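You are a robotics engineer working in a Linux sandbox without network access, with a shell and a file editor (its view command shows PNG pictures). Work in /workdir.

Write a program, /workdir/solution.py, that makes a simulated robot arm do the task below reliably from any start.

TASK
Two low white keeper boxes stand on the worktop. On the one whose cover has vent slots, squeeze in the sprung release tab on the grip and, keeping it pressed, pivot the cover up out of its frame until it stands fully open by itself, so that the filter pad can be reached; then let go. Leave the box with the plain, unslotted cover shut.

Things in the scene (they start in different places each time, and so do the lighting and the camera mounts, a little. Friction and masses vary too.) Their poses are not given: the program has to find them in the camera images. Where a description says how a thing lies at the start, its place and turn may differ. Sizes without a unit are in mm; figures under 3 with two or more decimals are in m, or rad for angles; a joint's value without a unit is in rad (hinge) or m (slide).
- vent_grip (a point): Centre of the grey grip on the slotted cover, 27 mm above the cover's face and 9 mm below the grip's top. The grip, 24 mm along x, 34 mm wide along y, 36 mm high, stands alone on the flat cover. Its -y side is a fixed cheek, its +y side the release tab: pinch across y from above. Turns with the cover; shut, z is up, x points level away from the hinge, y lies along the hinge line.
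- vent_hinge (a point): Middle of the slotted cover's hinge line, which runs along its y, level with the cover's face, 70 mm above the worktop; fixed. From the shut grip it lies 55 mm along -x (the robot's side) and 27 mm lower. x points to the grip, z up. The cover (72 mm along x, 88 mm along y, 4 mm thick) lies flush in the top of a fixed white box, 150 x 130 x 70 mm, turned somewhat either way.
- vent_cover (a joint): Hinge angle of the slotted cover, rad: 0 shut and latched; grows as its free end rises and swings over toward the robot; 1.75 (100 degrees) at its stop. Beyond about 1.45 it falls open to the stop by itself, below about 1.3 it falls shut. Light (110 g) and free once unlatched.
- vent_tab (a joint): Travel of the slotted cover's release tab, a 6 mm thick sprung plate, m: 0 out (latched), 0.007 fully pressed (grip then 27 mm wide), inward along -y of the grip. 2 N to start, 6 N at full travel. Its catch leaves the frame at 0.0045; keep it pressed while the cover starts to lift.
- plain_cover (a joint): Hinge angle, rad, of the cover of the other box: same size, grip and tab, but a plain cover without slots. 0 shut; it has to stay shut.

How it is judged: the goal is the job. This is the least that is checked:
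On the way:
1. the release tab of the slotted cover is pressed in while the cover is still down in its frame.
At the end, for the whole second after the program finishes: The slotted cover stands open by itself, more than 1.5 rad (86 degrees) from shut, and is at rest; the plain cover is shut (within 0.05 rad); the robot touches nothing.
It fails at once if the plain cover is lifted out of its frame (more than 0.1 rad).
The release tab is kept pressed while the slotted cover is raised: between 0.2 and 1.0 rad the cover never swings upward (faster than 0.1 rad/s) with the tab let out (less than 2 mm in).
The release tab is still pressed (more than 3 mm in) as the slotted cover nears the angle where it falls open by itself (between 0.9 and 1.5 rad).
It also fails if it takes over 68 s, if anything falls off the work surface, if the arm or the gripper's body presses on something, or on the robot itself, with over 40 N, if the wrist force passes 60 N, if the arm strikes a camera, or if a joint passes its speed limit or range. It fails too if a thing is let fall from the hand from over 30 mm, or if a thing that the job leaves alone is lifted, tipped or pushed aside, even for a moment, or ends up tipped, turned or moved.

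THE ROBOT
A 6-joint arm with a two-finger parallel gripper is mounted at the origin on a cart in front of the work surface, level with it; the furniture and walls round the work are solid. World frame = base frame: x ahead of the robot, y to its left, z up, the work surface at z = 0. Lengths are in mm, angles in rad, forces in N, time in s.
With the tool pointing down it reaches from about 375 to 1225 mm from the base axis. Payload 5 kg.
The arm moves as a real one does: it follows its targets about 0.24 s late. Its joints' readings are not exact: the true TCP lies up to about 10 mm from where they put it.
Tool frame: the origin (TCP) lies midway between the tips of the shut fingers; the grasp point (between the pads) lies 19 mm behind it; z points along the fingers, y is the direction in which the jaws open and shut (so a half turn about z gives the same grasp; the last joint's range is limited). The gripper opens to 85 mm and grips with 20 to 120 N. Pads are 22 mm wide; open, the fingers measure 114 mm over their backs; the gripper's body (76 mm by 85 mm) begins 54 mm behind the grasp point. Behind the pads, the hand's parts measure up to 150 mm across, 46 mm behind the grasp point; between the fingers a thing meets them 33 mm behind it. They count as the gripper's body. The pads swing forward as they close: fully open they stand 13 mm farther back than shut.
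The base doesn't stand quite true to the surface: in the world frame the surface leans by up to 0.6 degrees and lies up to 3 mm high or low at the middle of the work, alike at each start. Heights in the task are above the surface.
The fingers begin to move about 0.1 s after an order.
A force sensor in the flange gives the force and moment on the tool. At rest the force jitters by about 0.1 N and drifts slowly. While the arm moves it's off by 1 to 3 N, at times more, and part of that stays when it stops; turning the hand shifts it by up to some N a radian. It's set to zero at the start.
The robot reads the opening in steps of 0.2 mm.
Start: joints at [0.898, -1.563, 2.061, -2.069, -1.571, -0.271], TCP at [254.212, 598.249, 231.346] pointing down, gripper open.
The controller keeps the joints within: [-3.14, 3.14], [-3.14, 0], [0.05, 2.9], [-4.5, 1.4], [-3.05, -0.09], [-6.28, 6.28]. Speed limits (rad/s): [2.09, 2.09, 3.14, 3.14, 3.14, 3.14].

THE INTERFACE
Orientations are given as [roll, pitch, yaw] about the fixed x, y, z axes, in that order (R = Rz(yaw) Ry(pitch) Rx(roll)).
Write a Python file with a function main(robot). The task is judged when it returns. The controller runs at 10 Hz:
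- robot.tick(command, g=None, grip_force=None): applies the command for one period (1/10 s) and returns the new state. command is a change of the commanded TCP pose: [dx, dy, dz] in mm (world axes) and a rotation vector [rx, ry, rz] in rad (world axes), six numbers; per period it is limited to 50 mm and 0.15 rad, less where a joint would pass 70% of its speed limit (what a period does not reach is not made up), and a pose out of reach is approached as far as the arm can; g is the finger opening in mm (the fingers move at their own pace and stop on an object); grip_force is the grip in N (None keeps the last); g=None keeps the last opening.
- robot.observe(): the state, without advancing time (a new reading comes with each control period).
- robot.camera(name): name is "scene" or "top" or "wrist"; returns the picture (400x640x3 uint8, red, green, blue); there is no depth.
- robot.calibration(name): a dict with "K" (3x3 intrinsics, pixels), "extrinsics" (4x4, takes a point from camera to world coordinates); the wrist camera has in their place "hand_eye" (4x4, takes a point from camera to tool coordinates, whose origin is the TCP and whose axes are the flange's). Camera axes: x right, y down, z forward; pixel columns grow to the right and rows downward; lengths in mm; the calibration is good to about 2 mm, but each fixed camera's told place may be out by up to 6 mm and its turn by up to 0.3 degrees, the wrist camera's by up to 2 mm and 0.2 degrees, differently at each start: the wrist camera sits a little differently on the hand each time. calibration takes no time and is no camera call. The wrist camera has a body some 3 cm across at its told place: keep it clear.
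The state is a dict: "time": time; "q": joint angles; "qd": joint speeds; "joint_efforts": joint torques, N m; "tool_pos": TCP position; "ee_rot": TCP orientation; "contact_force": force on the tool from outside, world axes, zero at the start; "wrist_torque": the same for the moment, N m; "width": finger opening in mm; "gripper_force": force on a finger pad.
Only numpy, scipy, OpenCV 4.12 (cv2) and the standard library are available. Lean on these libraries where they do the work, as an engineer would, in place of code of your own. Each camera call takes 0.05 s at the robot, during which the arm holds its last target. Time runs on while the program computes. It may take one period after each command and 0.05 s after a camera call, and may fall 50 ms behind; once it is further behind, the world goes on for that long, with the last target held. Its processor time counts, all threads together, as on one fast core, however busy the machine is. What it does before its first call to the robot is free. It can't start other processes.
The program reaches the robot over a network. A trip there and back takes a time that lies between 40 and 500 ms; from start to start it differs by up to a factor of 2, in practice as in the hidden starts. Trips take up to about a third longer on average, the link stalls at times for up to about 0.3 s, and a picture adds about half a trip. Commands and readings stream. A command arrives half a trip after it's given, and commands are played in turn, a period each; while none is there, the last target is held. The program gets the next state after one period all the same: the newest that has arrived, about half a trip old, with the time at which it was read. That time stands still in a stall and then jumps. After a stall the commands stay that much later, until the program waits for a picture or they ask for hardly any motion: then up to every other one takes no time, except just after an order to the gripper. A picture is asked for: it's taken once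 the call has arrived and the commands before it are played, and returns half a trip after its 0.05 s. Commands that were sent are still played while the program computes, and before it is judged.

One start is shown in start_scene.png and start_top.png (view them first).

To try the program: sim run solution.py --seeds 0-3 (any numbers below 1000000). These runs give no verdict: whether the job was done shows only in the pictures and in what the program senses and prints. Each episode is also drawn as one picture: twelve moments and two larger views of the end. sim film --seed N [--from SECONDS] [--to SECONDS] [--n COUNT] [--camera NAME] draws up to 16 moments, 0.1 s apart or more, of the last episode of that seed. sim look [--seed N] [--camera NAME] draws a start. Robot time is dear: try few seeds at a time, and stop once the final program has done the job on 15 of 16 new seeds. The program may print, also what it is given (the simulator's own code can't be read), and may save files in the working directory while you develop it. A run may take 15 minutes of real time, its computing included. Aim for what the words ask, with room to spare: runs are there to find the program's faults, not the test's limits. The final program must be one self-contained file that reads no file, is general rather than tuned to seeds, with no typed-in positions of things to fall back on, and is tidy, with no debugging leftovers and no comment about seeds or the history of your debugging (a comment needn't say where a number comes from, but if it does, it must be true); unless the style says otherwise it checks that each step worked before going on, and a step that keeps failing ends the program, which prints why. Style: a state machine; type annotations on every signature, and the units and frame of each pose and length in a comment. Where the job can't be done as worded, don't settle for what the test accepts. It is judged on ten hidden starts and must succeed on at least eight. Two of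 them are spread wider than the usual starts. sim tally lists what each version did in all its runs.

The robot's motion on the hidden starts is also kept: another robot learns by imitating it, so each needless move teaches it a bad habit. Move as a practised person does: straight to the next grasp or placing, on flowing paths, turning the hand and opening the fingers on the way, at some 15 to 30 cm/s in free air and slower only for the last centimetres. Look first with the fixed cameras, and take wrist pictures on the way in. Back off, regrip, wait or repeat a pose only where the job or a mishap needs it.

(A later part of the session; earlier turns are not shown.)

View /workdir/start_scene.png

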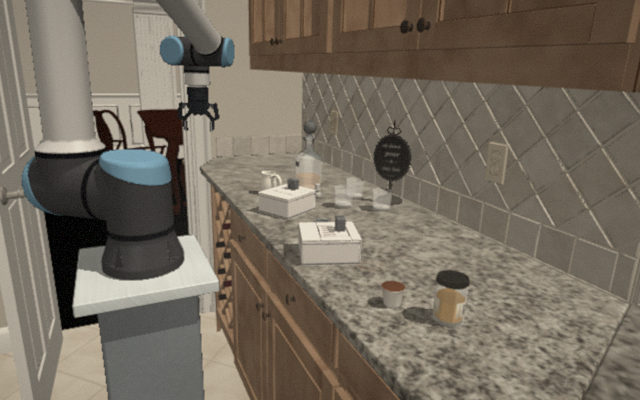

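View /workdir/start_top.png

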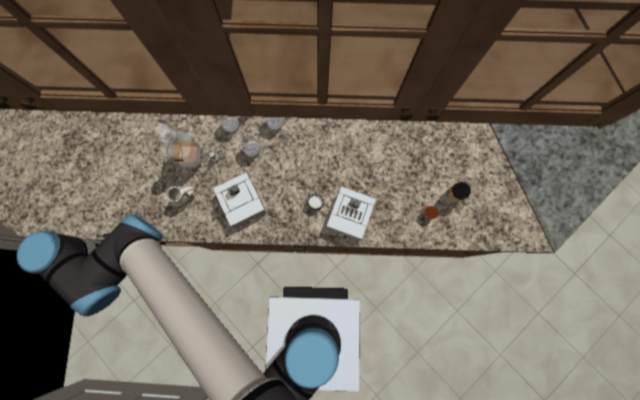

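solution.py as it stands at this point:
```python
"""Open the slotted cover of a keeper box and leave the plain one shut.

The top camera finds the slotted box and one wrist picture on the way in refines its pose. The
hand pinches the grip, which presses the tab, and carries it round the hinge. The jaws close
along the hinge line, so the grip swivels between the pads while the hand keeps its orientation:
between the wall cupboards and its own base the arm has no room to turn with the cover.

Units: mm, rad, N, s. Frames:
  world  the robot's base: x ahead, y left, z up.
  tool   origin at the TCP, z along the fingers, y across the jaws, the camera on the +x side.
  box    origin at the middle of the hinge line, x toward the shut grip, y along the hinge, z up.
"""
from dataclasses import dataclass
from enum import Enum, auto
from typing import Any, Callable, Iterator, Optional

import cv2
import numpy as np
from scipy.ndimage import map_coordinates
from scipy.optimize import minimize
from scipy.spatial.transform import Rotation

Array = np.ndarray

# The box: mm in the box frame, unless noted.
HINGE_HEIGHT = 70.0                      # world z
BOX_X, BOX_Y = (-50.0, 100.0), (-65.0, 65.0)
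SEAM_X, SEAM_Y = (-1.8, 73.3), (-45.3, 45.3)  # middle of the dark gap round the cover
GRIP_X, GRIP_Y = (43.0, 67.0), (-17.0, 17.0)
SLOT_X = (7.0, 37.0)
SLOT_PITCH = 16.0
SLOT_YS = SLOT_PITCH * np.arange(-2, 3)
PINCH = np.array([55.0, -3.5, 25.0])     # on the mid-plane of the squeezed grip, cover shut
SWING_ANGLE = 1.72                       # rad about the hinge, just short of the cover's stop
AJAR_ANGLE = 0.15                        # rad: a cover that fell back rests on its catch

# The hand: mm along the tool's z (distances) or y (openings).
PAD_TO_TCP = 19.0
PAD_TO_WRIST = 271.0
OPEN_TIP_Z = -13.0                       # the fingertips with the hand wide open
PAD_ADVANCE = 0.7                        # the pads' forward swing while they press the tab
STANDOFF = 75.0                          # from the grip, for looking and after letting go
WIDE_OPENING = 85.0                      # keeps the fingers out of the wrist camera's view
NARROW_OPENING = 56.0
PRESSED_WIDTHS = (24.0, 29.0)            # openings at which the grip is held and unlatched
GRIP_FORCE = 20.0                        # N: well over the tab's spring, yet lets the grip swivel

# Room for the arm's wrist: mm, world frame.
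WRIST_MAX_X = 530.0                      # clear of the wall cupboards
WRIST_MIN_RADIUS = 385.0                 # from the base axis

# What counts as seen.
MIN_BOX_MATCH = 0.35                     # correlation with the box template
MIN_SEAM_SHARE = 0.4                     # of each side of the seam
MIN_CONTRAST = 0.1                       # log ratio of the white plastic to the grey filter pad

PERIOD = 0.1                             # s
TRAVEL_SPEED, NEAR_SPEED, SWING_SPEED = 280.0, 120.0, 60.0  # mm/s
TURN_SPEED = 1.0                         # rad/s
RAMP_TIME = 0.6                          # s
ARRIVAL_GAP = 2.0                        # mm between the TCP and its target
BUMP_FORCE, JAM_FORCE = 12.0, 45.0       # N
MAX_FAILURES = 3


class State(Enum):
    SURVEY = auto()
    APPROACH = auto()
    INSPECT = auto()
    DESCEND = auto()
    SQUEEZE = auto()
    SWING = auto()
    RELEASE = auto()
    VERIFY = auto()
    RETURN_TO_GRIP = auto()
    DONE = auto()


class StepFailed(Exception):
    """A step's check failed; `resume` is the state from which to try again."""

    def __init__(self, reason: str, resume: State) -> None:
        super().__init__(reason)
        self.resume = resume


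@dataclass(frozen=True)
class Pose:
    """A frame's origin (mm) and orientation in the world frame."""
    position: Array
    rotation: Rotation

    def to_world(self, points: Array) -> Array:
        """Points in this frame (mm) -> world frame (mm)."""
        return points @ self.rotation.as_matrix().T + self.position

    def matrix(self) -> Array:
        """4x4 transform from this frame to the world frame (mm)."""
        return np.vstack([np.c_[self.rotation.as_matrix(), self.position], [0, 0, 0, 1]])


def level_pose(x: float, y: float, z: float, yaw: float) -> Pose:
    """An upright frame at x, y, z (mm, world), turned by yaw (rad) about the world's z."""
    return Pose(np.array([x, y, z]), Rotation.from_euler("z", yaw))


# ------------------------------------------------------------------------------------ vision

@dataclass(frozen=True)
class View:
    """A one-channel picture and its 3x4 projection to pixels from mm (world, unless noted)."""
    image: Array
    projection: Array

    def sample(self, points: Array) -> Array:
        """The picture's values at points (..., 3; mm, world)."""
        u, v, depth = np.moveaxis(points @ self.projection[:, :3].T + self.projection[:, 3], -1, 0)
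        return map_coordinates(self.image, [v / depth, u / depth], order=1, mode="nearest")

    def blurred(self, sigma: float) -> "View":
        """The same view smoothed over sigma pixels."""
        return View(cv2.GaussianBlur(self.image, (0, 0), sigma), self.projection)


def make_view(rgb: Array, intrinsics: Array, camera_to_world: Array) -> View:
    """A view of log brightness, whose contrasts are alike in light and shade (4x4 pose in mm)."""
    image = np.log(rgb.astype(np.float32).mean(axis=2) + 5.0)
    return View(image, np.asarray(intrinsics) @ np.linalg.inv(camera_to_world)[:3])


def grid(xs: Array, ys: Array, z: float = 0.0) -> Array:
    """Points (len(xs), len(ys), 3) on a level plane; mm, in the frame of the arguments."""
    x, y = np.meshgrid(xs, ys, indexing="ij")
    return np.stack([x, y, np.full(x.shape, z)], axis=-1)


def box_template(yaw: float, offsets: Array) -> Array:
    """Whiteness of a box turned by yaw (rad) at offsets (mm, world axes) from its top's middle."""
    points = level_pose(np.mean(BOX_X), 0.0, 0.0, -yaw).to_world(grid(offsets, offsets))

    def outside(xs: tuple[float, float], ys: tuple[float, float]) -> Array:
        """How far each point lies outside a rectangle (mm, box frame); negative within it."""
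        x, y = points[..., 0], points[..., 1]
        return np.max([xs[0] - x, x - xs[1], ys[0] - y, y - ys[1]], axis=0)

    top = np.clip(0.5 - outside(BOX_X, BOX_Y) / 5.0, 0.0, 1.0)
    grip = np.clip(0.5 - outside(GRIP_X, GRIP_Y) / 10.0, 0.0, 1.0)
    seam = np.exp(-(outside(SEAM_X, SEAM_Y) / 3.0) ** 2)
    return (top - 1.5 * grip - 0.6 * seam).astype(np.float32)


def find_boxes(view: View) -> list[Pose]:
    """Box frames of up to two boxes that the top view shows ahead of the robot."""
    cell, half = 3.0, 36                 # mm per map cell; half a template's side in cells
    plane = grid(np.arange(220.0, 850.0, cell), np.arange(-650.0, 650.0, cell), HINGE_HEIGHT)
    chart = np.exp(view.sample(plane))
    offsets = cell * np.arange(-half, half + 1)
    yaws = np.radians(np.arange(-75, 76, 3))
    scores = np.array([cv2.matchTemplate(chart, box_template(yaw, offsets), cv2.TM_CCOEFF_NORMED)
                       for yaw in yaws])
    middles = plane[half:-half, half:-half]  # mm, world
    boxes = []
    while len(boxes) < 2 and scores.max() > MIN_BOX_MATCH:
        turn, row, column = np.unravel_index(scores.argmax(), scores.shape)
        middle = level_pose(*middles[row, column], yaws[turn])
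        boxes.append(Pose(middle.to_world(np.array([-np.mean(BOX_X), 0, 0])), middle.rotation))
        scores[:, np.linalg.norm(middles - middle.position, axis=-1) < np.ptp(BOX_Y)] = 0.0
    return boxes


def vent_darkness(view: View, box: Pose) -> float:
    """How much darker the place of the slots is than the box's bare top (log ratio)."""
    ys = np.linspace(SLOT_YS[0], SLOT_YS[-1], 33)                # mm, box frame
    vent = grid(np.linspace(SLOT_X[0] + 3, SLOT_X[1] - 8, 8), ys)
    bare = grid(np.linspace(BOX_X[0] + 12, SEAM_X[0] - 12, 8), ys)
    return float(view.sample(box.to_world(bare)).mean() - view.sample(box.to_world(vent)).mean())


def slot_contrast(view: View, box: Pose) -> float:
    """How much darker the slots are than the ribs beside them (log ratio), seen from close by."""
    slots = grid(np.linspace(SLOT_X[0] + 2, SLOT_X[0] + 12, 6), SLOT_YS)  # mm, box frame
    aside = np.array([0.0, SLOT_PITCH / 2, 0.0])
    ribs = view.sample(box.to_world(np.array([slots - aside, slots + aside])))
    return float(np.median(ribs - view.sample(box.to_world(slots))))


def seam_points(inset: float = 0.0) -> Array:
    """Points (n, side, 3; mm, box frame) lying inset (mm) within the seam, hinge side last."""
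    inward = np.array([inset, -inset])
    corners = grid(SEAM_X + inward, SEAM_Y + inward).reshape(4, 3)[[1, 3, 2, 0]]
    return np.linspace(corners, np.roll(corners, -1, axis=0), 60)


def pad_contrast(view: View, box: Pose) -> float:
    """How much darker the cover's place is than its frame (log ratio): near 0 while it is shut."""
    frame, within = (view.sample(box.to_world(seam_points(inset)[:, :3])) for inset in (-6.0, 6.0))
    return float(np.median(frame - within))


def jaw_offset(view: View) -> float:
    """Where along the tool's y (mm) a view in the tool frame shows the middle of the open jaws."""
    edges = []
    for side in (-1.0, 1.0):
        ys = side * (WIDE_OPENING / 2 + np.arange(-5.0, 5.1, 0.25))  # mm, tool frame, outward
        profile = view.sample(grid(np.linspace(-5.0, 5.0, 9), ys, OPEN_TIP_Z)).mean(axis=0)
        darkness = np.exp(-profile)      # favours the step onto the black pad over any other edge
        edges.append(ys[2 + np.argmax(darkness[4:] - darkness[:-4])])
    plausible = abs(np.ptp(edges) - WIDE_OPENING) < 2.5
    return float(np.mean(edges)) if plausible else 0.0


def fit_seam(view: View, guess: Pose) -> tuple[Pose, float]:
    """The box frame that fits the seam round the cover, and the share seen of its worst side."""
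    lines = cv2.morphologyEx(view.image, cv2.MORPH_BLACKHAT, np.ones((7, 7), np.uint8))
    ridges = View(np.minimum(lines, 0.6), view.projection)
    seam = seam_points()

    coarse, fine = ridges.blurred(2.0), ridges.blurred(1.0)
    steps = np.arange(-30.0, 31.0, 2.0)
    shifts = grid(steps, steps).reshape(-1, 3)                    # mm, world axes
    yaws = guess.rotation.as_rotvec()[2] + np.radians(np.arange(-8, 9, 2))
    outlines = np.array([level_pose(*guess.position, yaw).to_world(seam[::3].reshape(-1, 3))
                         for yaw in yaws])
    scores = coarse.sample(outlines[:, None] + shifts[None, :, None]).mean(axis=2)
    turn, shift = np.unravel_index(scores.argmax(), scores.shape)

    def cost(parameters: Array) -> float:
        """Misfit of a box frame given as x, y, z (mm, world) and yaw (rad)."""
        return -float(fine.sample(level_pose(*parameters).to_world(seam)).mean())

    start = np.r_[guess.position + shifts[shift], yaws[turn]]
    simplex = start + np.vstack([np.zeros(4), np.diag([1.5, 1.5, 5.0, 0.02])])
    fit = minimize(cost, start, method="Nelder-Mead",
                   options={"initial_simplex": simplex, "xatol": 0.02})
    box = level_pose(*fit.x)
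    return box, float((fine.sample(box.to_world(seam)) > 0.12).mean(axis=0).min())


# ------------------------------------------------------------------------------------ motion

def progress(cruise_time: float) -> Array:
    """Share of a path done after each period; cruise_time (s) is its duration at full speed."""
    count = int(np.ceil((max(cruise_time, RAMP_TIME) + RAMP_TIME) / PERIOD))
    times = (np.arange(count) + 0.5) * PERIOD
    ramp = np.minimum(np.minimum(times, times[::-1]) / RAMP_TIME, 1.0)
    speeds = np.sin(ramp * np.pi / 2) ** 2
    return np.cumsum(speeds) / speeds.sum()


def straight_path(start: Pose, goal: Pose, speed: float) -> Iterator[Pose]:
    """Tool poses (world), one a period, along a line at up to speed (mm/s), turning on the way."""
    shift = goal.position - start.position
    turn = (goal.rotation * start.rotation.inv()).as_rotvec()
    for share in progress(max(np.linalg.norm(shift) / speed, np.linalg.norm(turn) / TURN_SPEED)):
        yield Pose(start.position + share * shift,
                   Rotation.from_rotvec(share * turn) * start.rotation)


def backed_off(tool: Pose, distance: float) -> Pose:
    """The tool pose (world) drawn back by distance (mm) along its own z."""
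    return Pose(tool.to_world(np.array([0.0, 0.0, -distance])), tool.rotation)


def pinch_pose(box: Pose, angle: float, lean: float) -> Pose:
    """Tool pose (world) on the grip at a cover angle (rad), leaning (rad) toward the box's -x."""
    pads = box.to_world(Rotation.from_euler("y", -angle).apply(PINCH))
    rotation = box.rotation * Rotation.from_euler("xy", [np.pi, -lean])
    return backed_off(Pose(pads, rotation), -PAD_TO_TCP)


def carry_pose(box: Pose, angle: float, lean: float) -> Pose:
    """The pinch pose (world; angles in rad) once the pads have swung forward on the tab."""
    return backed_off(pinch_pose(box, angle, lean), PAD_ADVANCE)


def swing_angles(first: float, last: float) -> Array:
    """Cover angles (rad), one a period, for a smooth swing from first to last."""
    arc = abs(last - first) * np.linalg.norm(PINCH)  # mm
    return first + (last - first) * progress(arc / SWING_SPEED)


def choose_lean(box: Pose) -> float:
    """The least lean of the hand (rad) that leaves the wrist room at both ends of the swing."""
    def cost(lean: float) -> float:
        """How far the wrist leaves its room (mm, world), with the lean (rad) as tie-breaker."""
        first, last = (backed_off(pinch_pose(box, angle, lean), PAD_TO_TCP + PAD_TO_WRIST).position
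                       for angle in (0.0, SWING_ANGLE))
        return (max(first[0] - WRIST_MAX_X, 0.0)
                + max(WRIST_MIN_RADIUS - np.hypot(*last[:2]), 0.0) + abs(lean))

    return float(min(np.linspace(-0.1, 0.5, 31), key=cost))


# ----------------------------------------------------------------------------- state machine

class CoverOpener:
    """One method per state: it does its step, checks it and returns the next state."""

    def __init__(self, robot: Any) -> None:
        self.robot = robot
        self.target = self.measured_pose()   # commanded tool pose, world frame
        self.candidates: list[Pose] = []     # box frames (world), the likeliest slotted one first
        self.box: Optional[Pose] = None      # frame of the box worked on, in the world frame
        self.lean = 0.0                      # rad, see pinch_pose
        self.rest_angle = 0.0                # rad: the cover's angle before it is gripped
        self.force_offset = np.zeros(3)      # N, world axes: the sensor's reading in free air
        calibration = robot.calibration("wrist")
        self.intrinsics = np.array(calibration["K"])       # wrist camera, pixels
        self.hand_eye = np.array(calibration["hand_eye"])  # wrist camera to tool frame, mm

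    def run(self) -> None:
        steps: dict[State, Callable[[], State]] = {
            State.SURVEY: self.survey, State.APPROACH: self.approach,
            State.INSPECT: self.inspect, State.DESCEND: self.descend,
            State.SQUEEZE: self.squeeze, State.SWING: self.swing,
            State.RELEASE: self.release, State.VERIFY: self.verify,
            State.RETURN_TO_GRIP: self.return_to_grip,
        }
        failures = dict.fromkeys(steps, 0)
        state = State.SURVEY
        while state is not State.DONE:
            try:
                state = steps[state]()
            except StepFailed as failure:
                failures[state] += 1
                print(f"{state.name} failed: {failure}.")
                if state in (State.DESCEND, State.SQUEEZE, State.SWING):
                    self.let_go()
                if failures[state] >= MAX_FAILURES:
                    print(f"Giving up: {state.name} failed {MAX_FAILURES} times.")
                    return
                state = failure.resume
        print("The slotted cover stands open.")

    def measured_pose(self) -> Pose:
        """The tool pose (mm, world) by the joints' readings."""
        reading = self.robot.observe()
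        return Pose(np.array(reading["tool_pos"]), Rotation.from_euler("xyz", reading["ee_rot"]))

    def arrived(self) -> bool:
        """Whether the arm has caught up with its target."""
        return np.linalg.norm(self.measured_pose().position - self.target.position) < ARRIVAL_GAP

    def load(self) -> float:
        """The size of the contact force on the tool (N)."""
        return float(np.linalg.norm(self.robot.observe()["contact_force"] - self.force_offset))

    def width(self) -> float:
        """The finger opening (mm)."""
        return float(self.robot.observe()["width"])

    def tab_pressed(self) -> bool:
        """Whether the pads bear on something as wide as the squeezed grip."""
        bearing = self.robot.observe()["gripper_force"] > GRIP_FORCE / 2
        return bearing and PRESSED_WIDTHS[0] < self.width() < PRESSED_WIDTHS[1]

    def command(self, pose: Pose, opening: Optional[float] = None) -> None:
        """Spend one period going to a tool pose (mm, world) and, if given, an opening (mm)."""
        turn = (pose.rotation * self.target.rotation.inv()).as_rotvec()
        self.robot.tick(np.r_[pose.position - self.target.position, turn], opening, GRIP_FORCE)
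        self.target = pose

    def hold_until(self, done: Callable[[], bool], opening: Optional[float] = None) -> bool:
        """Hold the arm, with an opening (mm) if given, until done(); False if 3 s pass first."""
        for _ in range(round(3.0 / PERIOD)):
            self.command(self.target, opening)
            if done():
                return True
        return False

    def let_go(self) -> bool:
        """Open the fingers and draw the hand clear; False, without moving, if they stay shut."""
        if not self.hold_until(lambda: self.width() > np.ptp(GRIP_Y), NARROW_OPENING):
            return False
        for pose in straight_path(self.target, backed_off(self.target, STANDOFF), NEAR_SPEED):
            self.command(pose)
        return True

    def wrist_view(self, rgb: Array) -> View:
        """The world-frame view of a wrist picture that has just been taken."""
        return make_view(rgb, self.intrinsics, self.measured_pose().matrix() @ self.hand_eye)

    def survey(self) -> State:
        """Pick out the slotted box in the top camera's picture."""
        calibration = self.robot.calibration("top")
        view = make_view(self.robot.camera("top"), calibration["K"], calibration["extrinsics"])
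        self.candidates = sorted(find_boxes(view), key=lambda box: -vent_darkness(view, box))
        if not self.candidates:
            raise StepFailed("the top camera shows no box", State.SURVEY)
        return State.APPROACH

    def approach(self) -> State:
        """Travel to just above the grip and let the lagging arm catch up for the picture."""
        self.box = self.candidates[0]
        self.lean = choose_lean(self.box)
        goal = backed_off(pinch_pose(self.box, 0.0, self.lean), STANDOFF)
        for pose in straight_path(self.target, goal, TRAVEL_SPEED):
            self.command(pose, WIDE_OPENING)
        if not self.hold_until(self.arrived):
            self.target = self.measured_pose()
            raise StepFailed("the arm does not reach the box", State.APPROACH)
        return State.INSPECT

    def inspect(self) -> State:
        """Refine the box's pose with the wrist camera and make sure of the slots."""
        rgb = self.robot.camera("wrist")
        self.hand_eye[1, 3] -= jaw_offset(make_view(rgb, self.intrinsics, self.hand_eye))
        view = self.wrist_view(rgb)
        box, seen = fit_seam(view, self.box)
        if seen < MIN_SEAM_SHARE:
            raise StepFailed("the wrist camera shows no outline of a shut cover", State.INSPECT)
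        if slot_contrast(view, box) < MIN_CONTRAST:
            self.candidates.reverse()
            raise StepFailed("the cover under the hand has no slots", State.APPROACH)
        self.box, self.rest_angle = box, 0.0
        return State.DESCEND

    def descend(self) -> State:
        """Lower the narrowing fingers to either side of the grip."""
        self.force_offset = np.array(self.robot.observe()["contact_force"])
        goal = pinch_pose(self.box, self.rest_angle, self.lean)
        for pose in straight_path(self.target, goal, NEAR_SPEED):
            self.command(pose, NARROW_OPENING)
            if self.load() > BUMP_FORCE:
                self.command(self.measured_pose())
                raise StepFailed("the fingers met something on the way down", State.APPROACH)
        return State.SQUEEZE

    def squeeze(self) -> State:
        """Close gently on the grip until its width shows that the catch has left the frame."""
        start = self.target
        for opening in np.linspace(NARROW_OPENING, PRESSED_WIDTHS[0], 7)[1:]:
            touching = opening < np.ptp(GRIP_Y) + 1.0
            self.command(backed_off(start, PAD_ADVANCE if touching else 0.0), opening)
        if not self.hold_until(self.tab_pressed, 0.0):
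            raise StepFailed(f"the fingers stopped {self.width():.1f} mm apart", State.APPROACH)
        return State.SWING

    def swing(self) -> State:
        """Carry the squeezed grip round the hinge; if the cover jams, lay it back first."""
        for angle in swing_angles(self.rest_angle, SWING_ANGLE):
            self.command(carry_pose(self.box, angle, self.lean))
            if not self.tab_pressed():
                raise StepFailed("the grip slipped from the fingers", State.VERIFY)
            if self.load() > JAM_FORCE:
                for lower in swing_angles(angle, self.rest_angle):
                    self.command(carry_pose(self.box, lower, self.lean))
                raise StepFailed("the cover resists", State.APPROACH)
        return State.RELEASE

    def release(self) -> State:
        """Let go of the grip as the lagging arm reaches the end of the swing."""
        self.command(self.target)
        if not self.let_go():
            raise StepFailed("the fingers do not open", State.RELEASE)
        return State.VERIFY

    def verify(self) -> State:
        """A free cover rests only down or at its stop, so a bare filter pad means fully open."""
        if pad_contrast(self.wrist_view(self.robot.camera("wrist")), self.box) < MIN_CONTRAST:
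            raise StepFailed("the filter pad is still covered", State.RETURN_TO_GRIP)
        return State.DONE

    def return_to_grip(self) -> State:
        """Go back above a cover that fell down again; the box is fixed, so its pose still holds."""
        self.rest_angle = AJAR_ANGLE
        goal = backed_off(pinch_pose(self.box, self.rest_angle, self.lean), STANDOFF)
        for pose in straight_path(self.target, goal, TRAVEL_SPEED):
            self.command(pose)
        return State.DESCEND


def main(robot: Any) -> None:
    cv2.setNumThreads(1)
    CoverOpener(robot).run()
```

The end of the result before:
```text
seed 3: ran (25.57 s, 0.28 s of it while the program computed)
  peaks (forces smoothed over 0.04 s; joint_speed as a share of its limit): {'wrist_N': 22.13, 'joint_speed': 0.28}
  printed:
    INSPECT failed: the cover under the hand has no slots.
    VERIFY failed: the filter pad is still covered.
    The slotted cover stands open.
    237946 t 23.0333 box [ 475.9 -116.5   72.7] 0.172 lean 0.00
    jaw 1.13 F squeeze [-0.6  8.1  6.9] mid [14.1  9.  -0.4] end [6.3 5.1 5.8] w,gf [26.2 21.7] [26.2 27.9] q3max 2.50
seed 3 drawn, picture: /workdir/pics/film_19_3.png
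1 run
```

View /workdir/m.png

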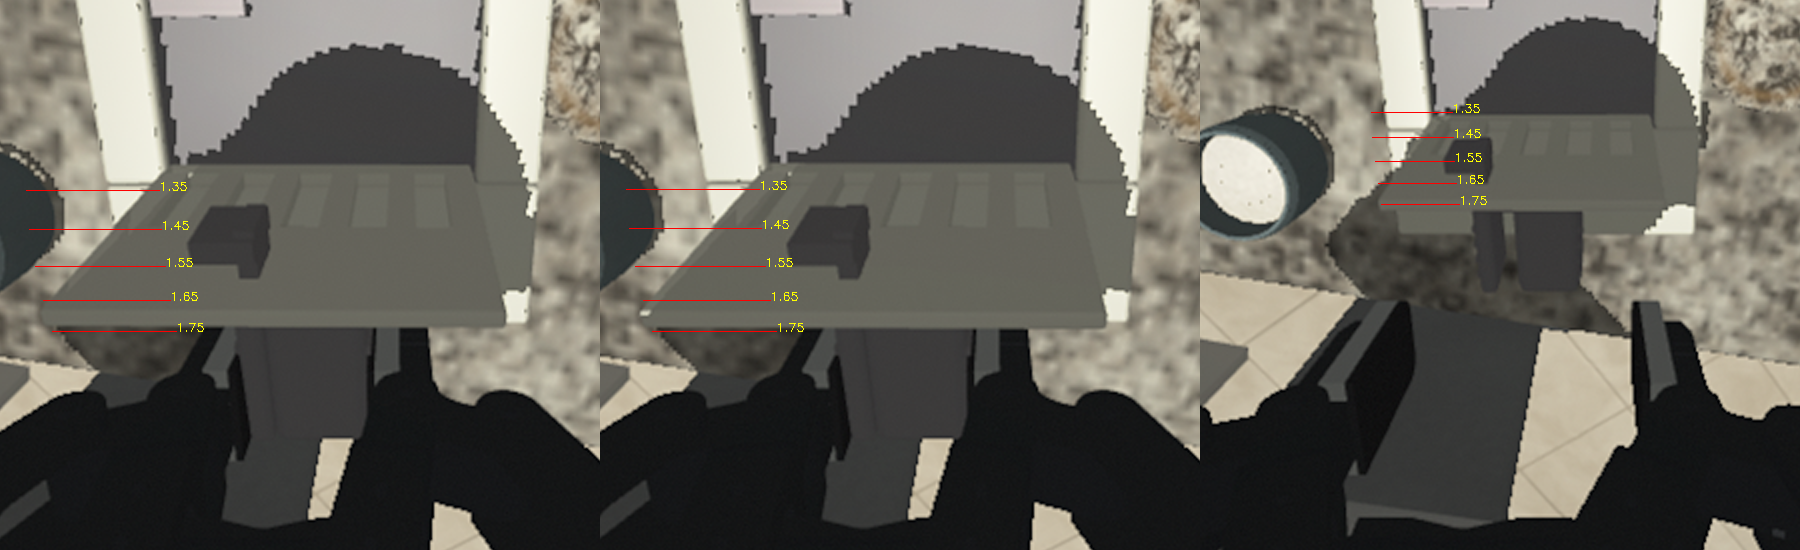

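```bash
cd /workdir; sed -i 's/^SWING_ANGLE = 1.72/SWING_ANGLE = 1.70/' solution.py; grep -n '^SWING_ANGLE' solution.py; sim run solution.py --seeds 100-107 | tee a.txt
cat > ends.py <<'E'
import cv2,re,sys,numpy as np
f=re.findall(r'/workdir/pics/\S+png',open(sys.argv[1]).read())
im=[cv2.resize(cv2.imread(x)[675:],None,fx=.75,fy=.75,interpolation=cv2.INTER_AREA) for x in f]
cv2.imwrite('m.png',np.vstack([np.hstack(im[i:i+2]) for i in range(0,len(im),2)]))
E
python3 ends.py a.txt
```

View /workdir/m.png

```text
34:SWING_ANGLE = 1.70                       # rad about the hinge, just short of the cover's stop
seed 100: ran (13.82 s, 0.13 s of it while the program computed)
  peaks (forces smoothed over 0.04 s; joint_speed as a share of its limit): {'wrist_N': 12.68, 'joint_speed': 0.26}
  printed:
    The slotted cover stands open.
seed 101: ran (13.82 s, 0.16 s of it while the program computed)
  peaks (forces smoothed over 0.04 s; joint_speed as a share of its limit): {'wrist_N': 22.09, 'joint_speed': 0.34}
  printed:
    The slotted cover stands open.
seed 102: ran (13.29 s, 0.16 s of it while the program computed)
  peaks (forces smoothed over 0.04 s; joint_speed as a share of its limit): {'wrist_N': 18.17, 'joint_speed': 0.25}
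  printed:
    The slotted cover stands open.
seed 103: ran (14.3 s, 0.16 s of it while the program computed)
  peaks (forces smoothed over 0.04 s; joint_speed as a share of its limit): {'wrist_N': 17.07, 'joint_speed': 0.31}
  printed:
    The slotted cover stands open.
seed 104: ran (13.42 s, 0.17 s of it while the program computed)
  peaks (forces smoothed over 0.04 s; joint_speed as a share of its limit): {'wrist_N': 13.67, 'joint_speed': 0.24}
  printed:
    The slotted cover stands open.
seed 105: ran (12.04 s, 0.12 s of it while the program computed)
  peaks (forces smoothed over 0.04 s; joint_speed as a share of its limit): {'wrist_N': 16.04, 'joint_speed': 0.24}
  printed:
    The slotted cover stands open.
seed 106: ran (13.44 s, 0.15 s of it while the program computed)
  peaks (forces smoothed over 0.04 s; joint_speed as a share of its limit): {'wrist_N': 13.38, 'joint_speed': 0.32}
  printed:
    The slotted cover stands open.
seed 107: ran (12.8 s, 0.17 s of it while the program computed)
  peaks (forces smoothed over 0.04 s; joint_speed as a share of its limit): {'wrist_N': 17.25, 'joint_speed': 0.28}
  printed:
    The slotted cover stands open.
seed 100 drawn, picture: /workdir/pics/film_27_100.png
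seed 101 drawn, picture: /workdir/pics/film_27_101.png
seed 102 drawn, picture: /workdir/pics/film_27_102.png
seed 103 drawn, picture: /workdir/pics/film_27_103.png
seed 104 drawn, picture: /workdir/pics/film_27_104.png
seed 105 drawn, picture: /workdir/pics/film_27_105.png
seed 106 drawn, picture: /workdir/pics/film_27_106.png
seed 107 drawn, picture: /workdir/pics/film_27_107.png
8 run
```

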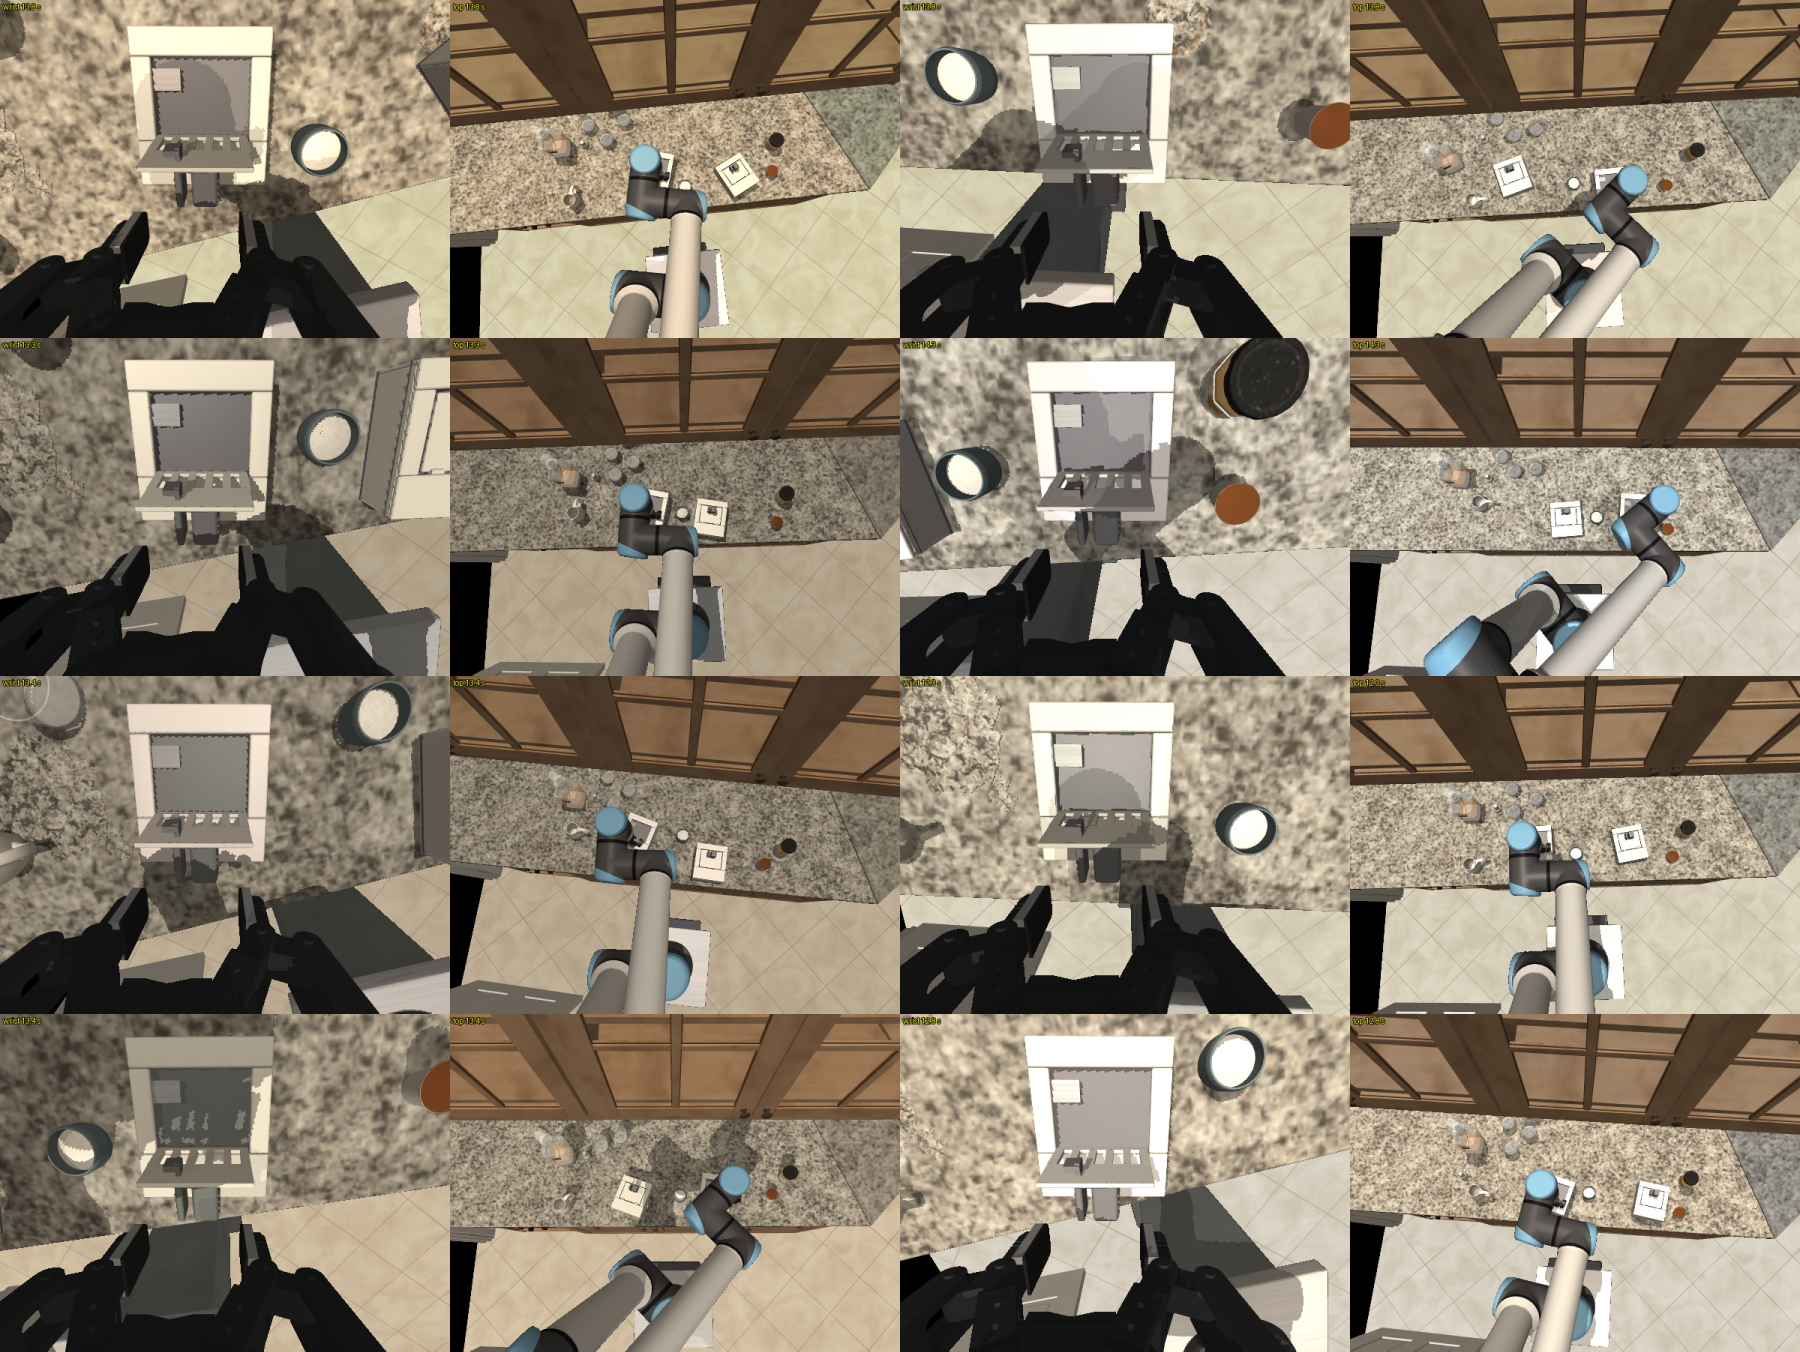

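```bash
cd /workdir; sim run solution.py --seeds 108-115 | tee b.txt | grep -v drawn; python3 ends.py b.txt; sim tally; sed -n 1,80p solution.py
```

View /workdir/m.png

```text
seed 108: ran (12.27 s, 0.16 s of it while the program computed)
  peaks (forces smoothed over 0.04 s; joint_speed as a share of its limit): {'wrist_N': 20.44, 'joint_speed': 0.26}
  printed:
    The slotted cover stands open.
seed 109: ran (14.63 s, 0.16 s of it while the program computed)
  peaks (forces smoothed over 0.04 s; joint_speed as a share of its limit): {'wrist_N': 21.06, 'joint_speed': 0.34}
  printed:
    The slotted cover stands open.
seed 110: ran (14.5 s, 0.16 s of it while the program computed)
  peaks (forces smoothed over 0.04 s; joint_speed as a share of its limit): {'wrist_N': 12.89, 'joint_speed': 0.34}
  printed:
    The slotted cover stands open.
seed 111: ran (13.25 s, 0.18 s of it while the program computed)
  peaks (forces smoothed over 0.04 s; joint_speed as a share of its limit): {'wrist_N': 13.33, 'joint_speed': 0.26}
  printed:
    The slotted cover stands open.
seed 112: ran (13.17 s, 0.17 s of it while the program computed)
  peaks (forces smoothed over 0.04 s; joint_speed as a share of its limit): {'wrist_N': 21.47, 'joint_speed': 0.23}
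  printed:
    The slotted cover stands open.
seed 113: ran (12.13 s, 0.17 s of it while the program computed)
  peaks (forces smoothed over 0.04 s; joint_speed as a share of its limit): {'wrist_N': 17.31, 'joint_speed': 0.26}
  printed:
    The slotted cover stands open.
seed 114: ran (14.16 s, 0.15 s of it while the program computed)
  peaks (forces smoothed over 0.04 s; joint_speed as a share of its limit): {'wrist_N': 19.48, 'joint_speed': 0.35}
  printed:
    The slotted cover stands open.
seed 115: ran (14.0 s, 0.14 s of it while the program computed)
  peaks (forces smoothed over 0.04 s; joint_speed as a share of its limit): {'wrist_N': 19.14, 'joint_speed': 0.35}
  printed:
    The slotted cover stands open.
8 run
version 1, probe.py: 2 runs, on seeds 0-1; peak wrist force 0 N, highest fall 0 mm, largest shift of a thing to be left alone 3 mm
version 2, probe2.py: 1 runs, on seeds 0; peak wrist force 0 N, highest fall 0 mm, largest shift of a thing to be left alone 3 mm
version 3, dev.py: 2 runs, on seeds 0-1; peak wrist force 45 N, highest fall 0 mm, largest shift of a thing to be left alone 3 mm
version 4, dev.py: 5 runs, on seeds 0-4; peak wrist force 34 N, highest fall 0 mm, largest shift of a thing to be left alone 3 mm
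version 5, dev.py: 6 runs, on seeds 1,3,11,13,23,33; peak wrist force 23 N, highest fall 0 mm, largest shift of a thing to be left alone 3 mm
version 6, dev2.py: 1 runs, on seeds 3; peak wrist force 17 N, highest fall 0 mm, largest shift of a thing to be left alone 3 mm
version 7, dev2.py: 1 runs, on seeds 3; peak wrist force 0 N, highest fall 0 mm, largest shift of a thing to be left alone 0 mm
version 8, dev2.py: 1 runs, on seeds 3; peak wrist force 22 N, highest fall 0 mm, largest shift of a thing to be left alone 3 mm
version 9, solution.py as it stands: 16 runs, on seeds 100-115; peak wrist force 22 N, highest fall 0 mm, largest shift of a thing to be left alone 5 mm
"""Open the slotted cover of a keeper box and leave the plain one shut.

The top camera finds the slotted box and one wrist picture on the way in refines its pose. The
hand pinches the grip, which presses the tab, and carries it round the hinge. The jaws close
along the hinge line, so the grip swivels between the pads while the hand keeps its orientation:
between the wall cupboards and its own base the arm has no room to turn with the cover.

Units: mm, rad, N, s. Frames:
  world  the robot's base: x ahead, y left, z up.
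  tool   origin at the TCP, z along the fingers, y across the jaws, the camera on the +x side.
  box    origin at the middle of the hinge line, x toward the shut grip, y along the hinge, z up.
"""
from dataclasses import dataclass
from enum import Enum, auto
from typing import Any, Callable, Iterator, Optional

import cv2
import numpy as np
from scipy.ndimage import map_coordinates
from scipy.optimize import minimize
from scipy.spatial.transform import Rotation

Array = np.ndarray

# The box: mm in the box frame, unless noted.
HINGE_HEIGHT = 70.0                      # world z
BOX_X, BOX_Y = (-50.0, 100.0), (-65.0, 65.0)
SEAM_X, SEAM_Y = (-1.8, 73.3), (-45.3, 45.3)  # middle of the dark gap round the cover
GRIP_X, GRIP_Y = (43.0, 67.0), (-17.0, 17.0)
SLOT_X = (7.0, 37.0)
SLOT_PITCH = 16.0
SLOT_YS = SLOT_PITCH * np.arange(-2, 3)
PINCH = np.array([55.0, -3.5, 25.0])     # on the mid-plane of the squeezed grip, cover shut
SWING_ANGLE = 1.70                       # rad about the hinge, just short of the cover's stop
AJAR_ANGLE = 0.15                        # rad: a cover that fell back rests on its catch

# The hand: mm along the tool's z (distances) or y (openings).
PAD_TO_TCP = 19.0
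PAD_TO_WRIST = 271.0
OPEN_TIP_Z = -13.0                       # the fingertips with the hand wide open
PAD_ADVANCE = 0.7                        # the pads' forward swing while they press the tab
STANDOFF = 75.0                          # from the grip, for looking and after letting go
WIDE_OPENING = 85.0                      # keeps the fingers out of the wrist camera's view
NARROW_OPENING = 56.0
PRESSED_WIDTHS = (24.0, 29.0)            # openings at which the grip is held and unlatched
GRIP_FORCE = 20.0                        # N: well over the tab's spring, yet lets the grip swivel

# Room for the arm's wrist: mm, world frame.
WRIST_MAX_X = 530.0                      # clear of the wall cupboards
WRIST_MIN_RADIUS = 385.0                 # from the base axis

# What counts as seen.
MIN_BOX_MATCH = 0.35                     # correlation with the box template
MIN_SEAM_SHARE = 0.4                     # of each side of the seam
MIN_CONTRAST = 0.1                       # log ratio of the white plastic to the grey filter pad

PERIOD = 0.1                             # s
TRAVEL_SPEED, NEAR_SPEED, SWING_SPEED = 280.0, 120.0, 60.0  # mm/s
TURN_SPEED = 1.0                         # rad/s
RAMP_TIME = 0.6                          # s
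ARRIVAL_GAP = 2.0                        # mm between the TCP and its target
BUMP_FORCE, JAM_FORCE = 12.0, 45.0       # N
MAX_FAILURES = 3


class State(Enum):
    SURVEY = auto()
    APPROACH = auto()
    INSPECT = auto()
    DESCEND = auto()
    SQUEEZE = auto()
    SWING = auto()
    RELEASE = auto()
    VERIFY = auto()
    RETURN_TO_GRIP = auto()
    DONE = auto()


class StepFailed(Exception):
    """A step's check failed; `resume` is the state from which to try again."""
```

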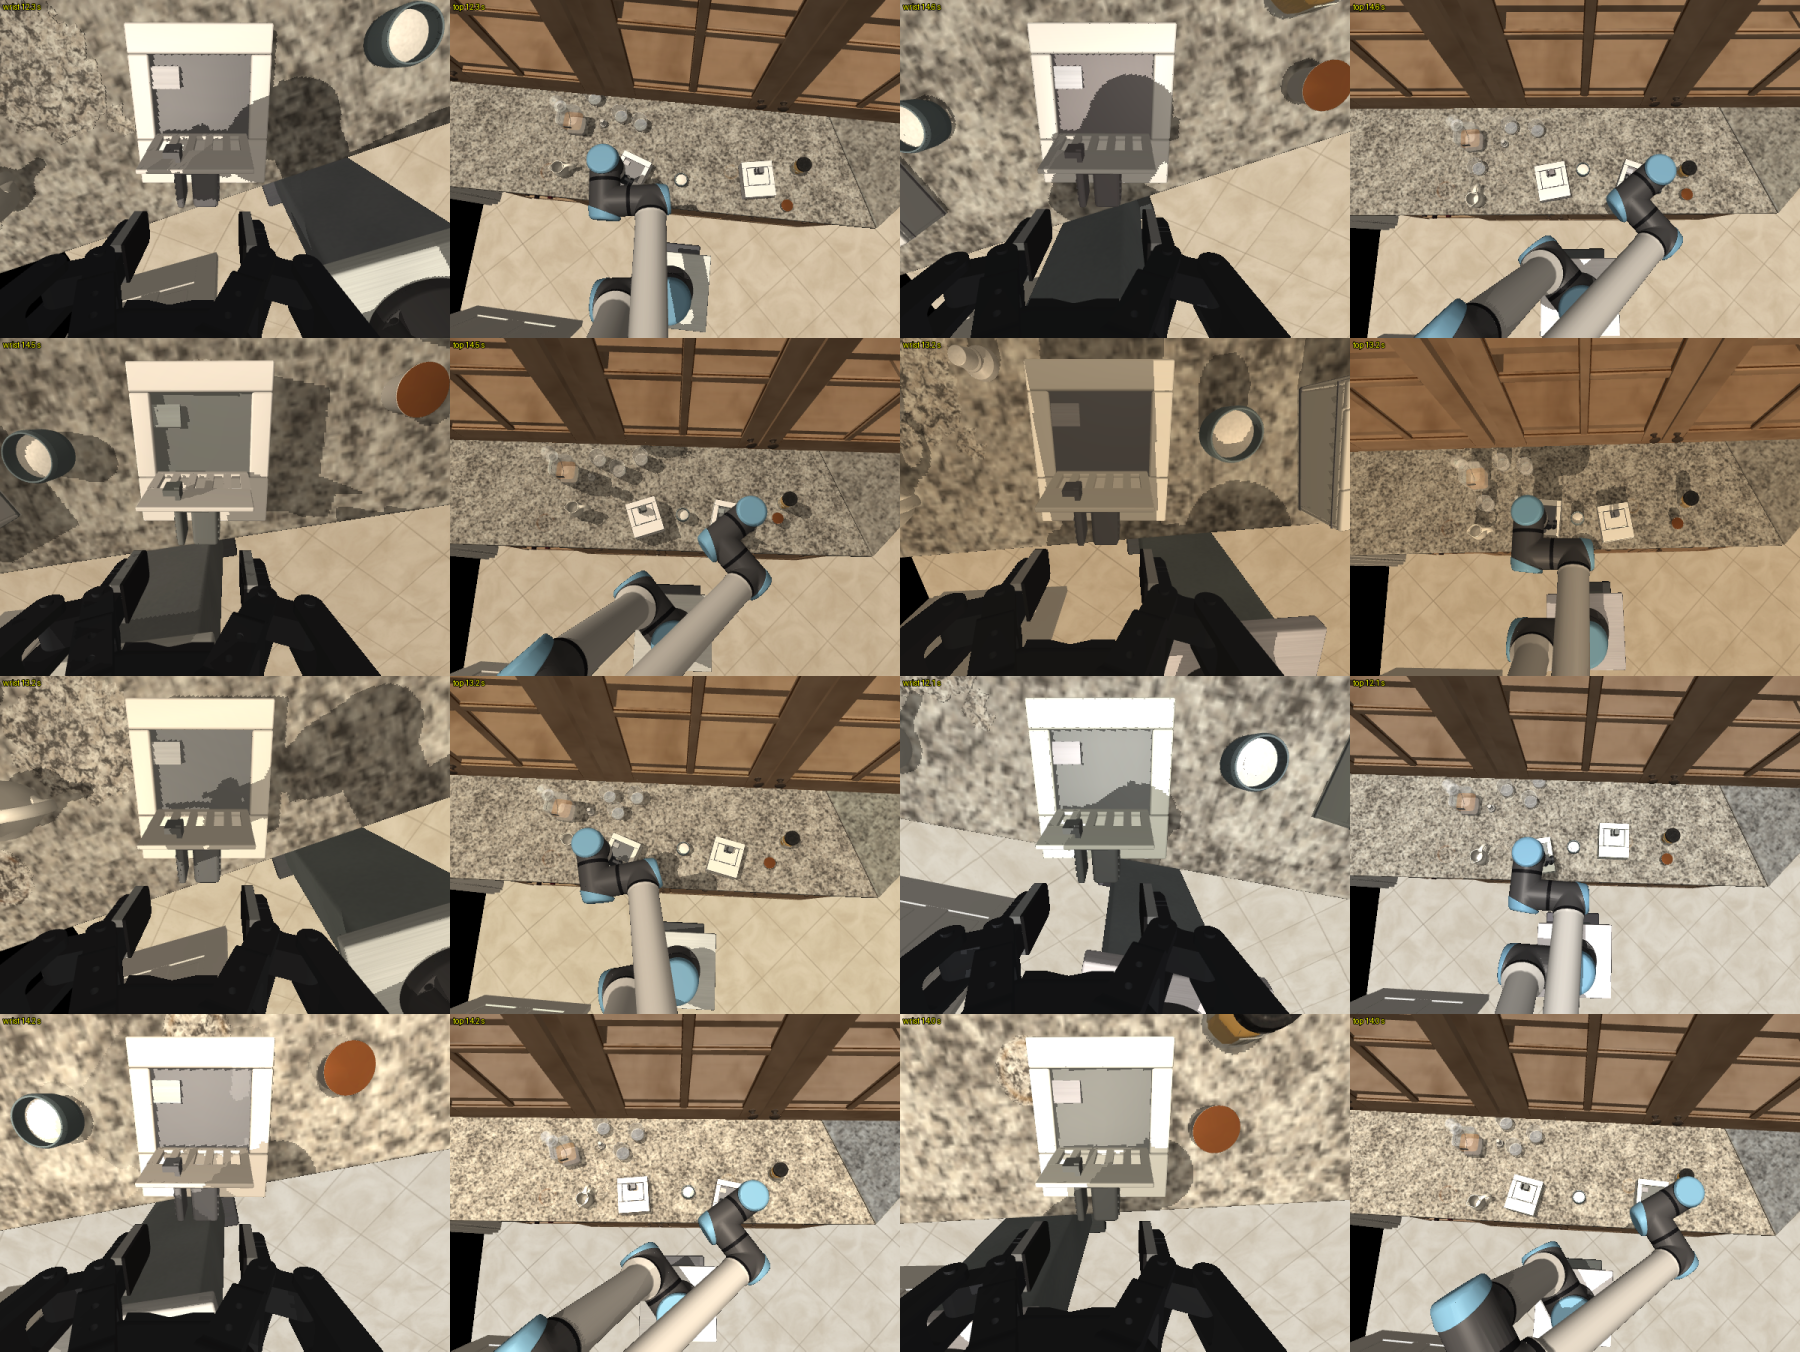

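```bash
cd /workdir; python3 - <<'E'
import cv2,re,numpy as np
out=[]
for f in re.findall(r'/workdir/pics/\S+png',open('a.txt').read()+open('b.txt').read()):
    im=cv2.imread(f);fr=lambda i:im[i//4*225:][:225,i%4*300:][:,:300][60:200,105:255]
    g=lambda i:cv2.GaussianBlur(fr(i).astype('f'),(0,0),.7)
    d=lambda a,b:(abs(g(a)-g(b))*12).clip(0,255).astype('uint8')
    t=cv2.resize(np.hstack([fr(0),d(0,1),d(1,11)]),None,fx=1.8,fy=1.8);cv2.putText(t,f[-7:-4],(3,18),0,.6,(0,255,255),2);out.append(t)
cv2.imwrite('m.png',np.vstack([np.hstack(out[i:i+2]) for i in range(0,16,2)]))
E
```

View /workdir/m.png

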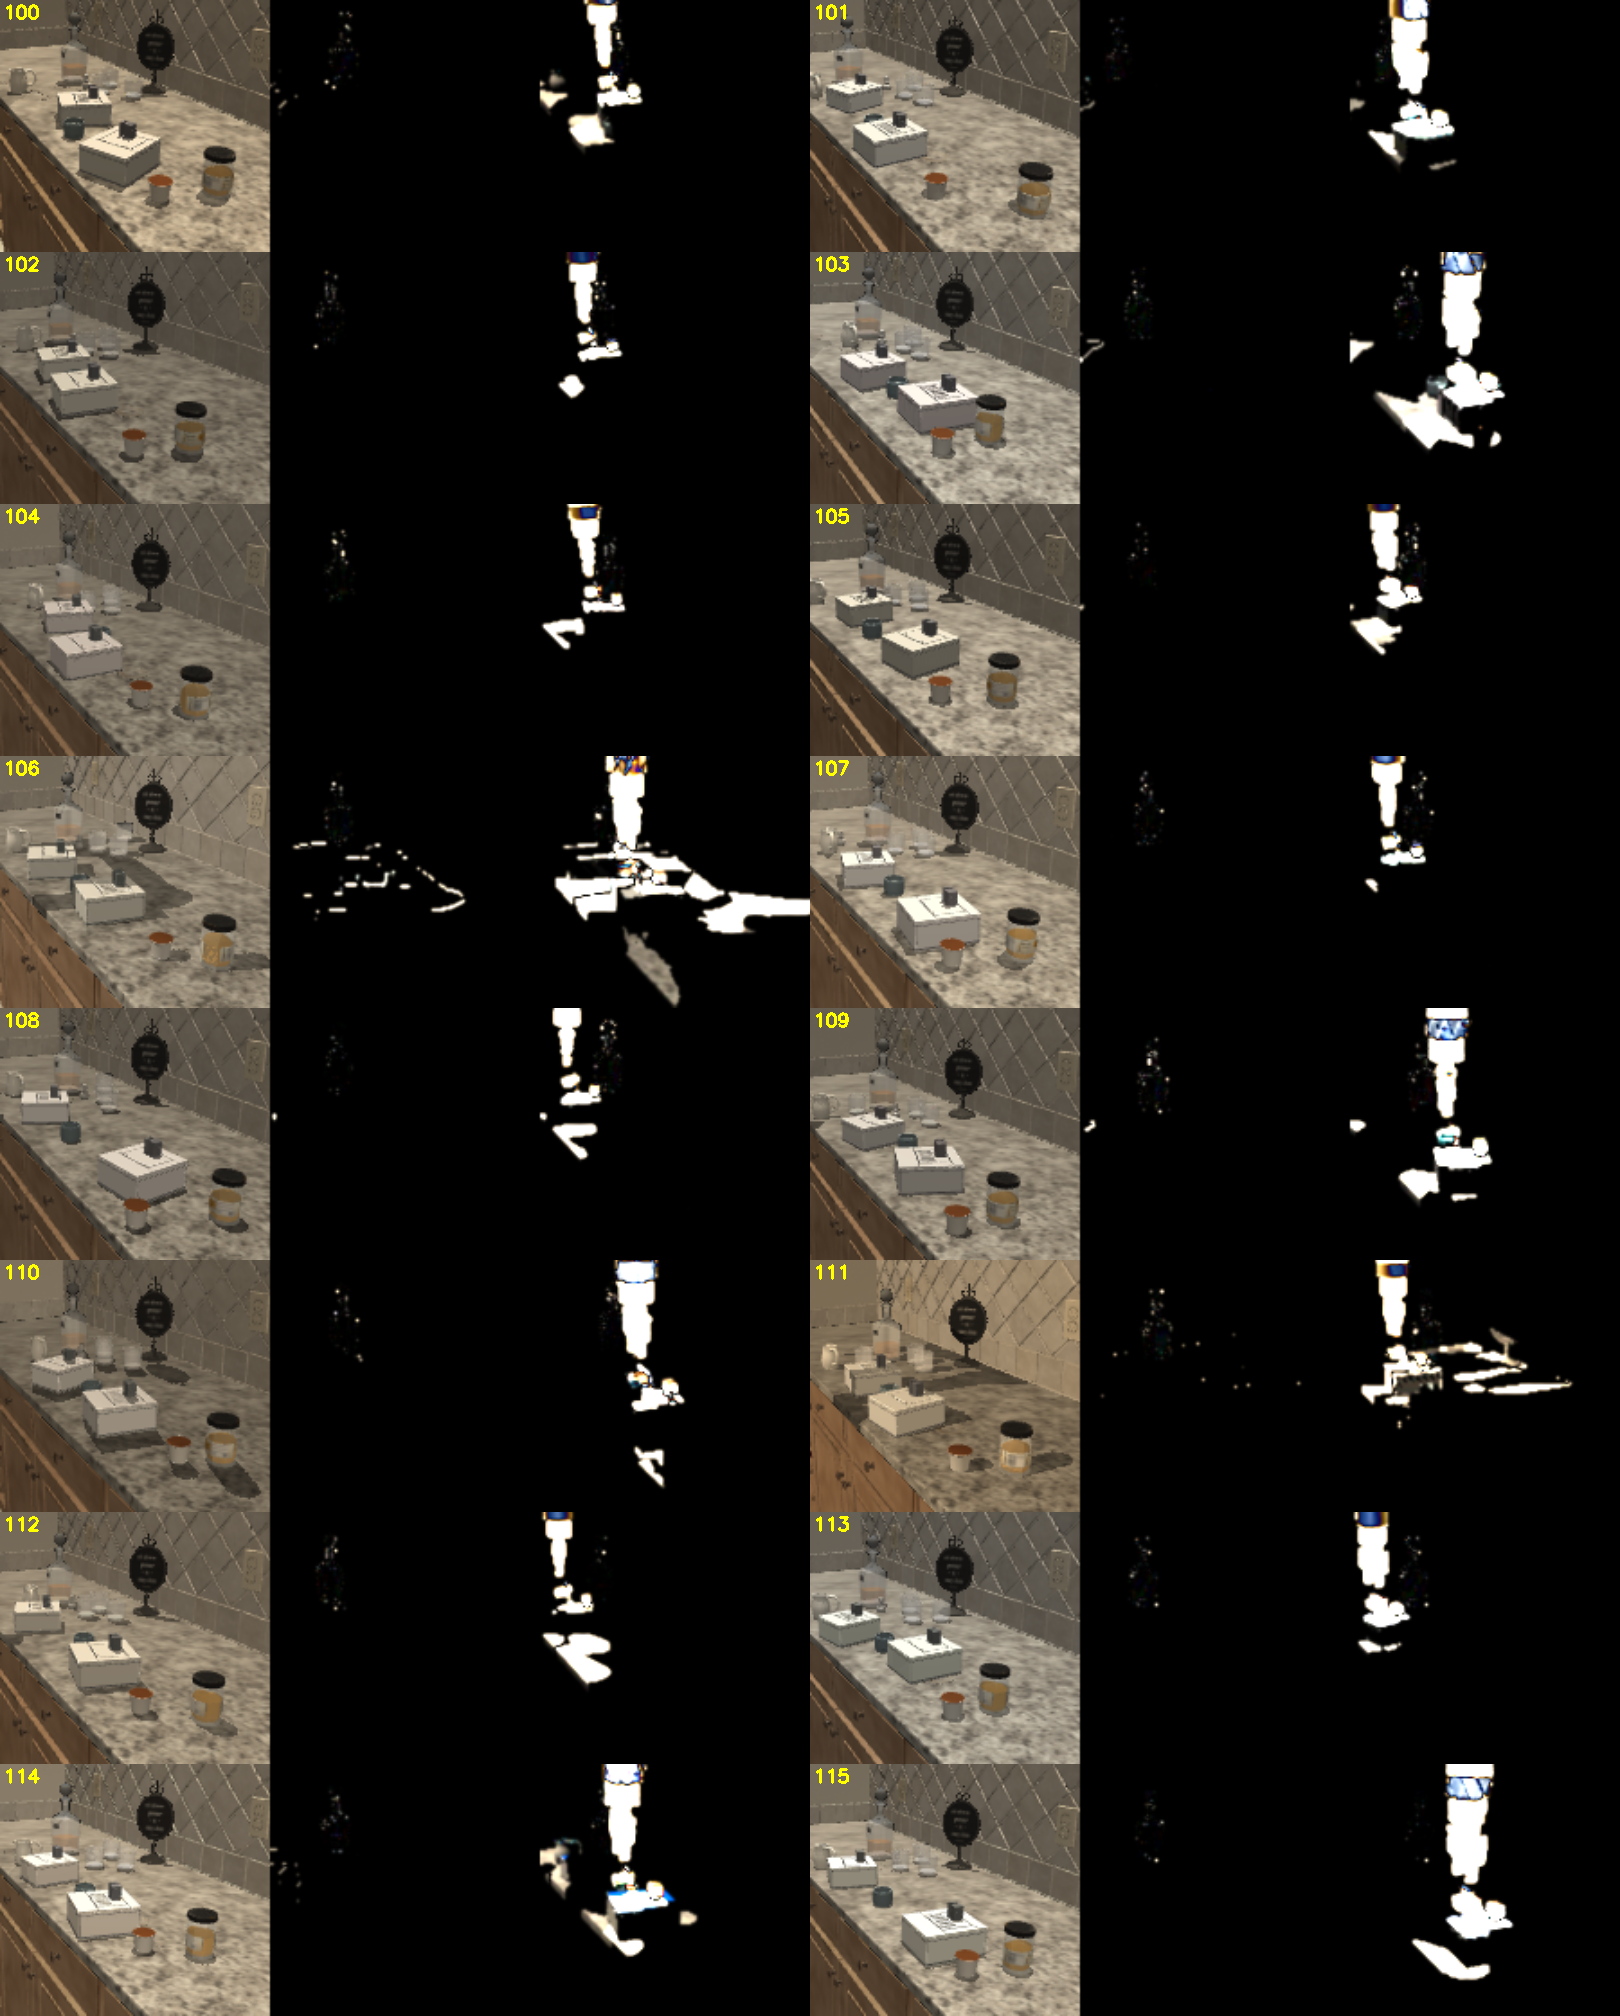

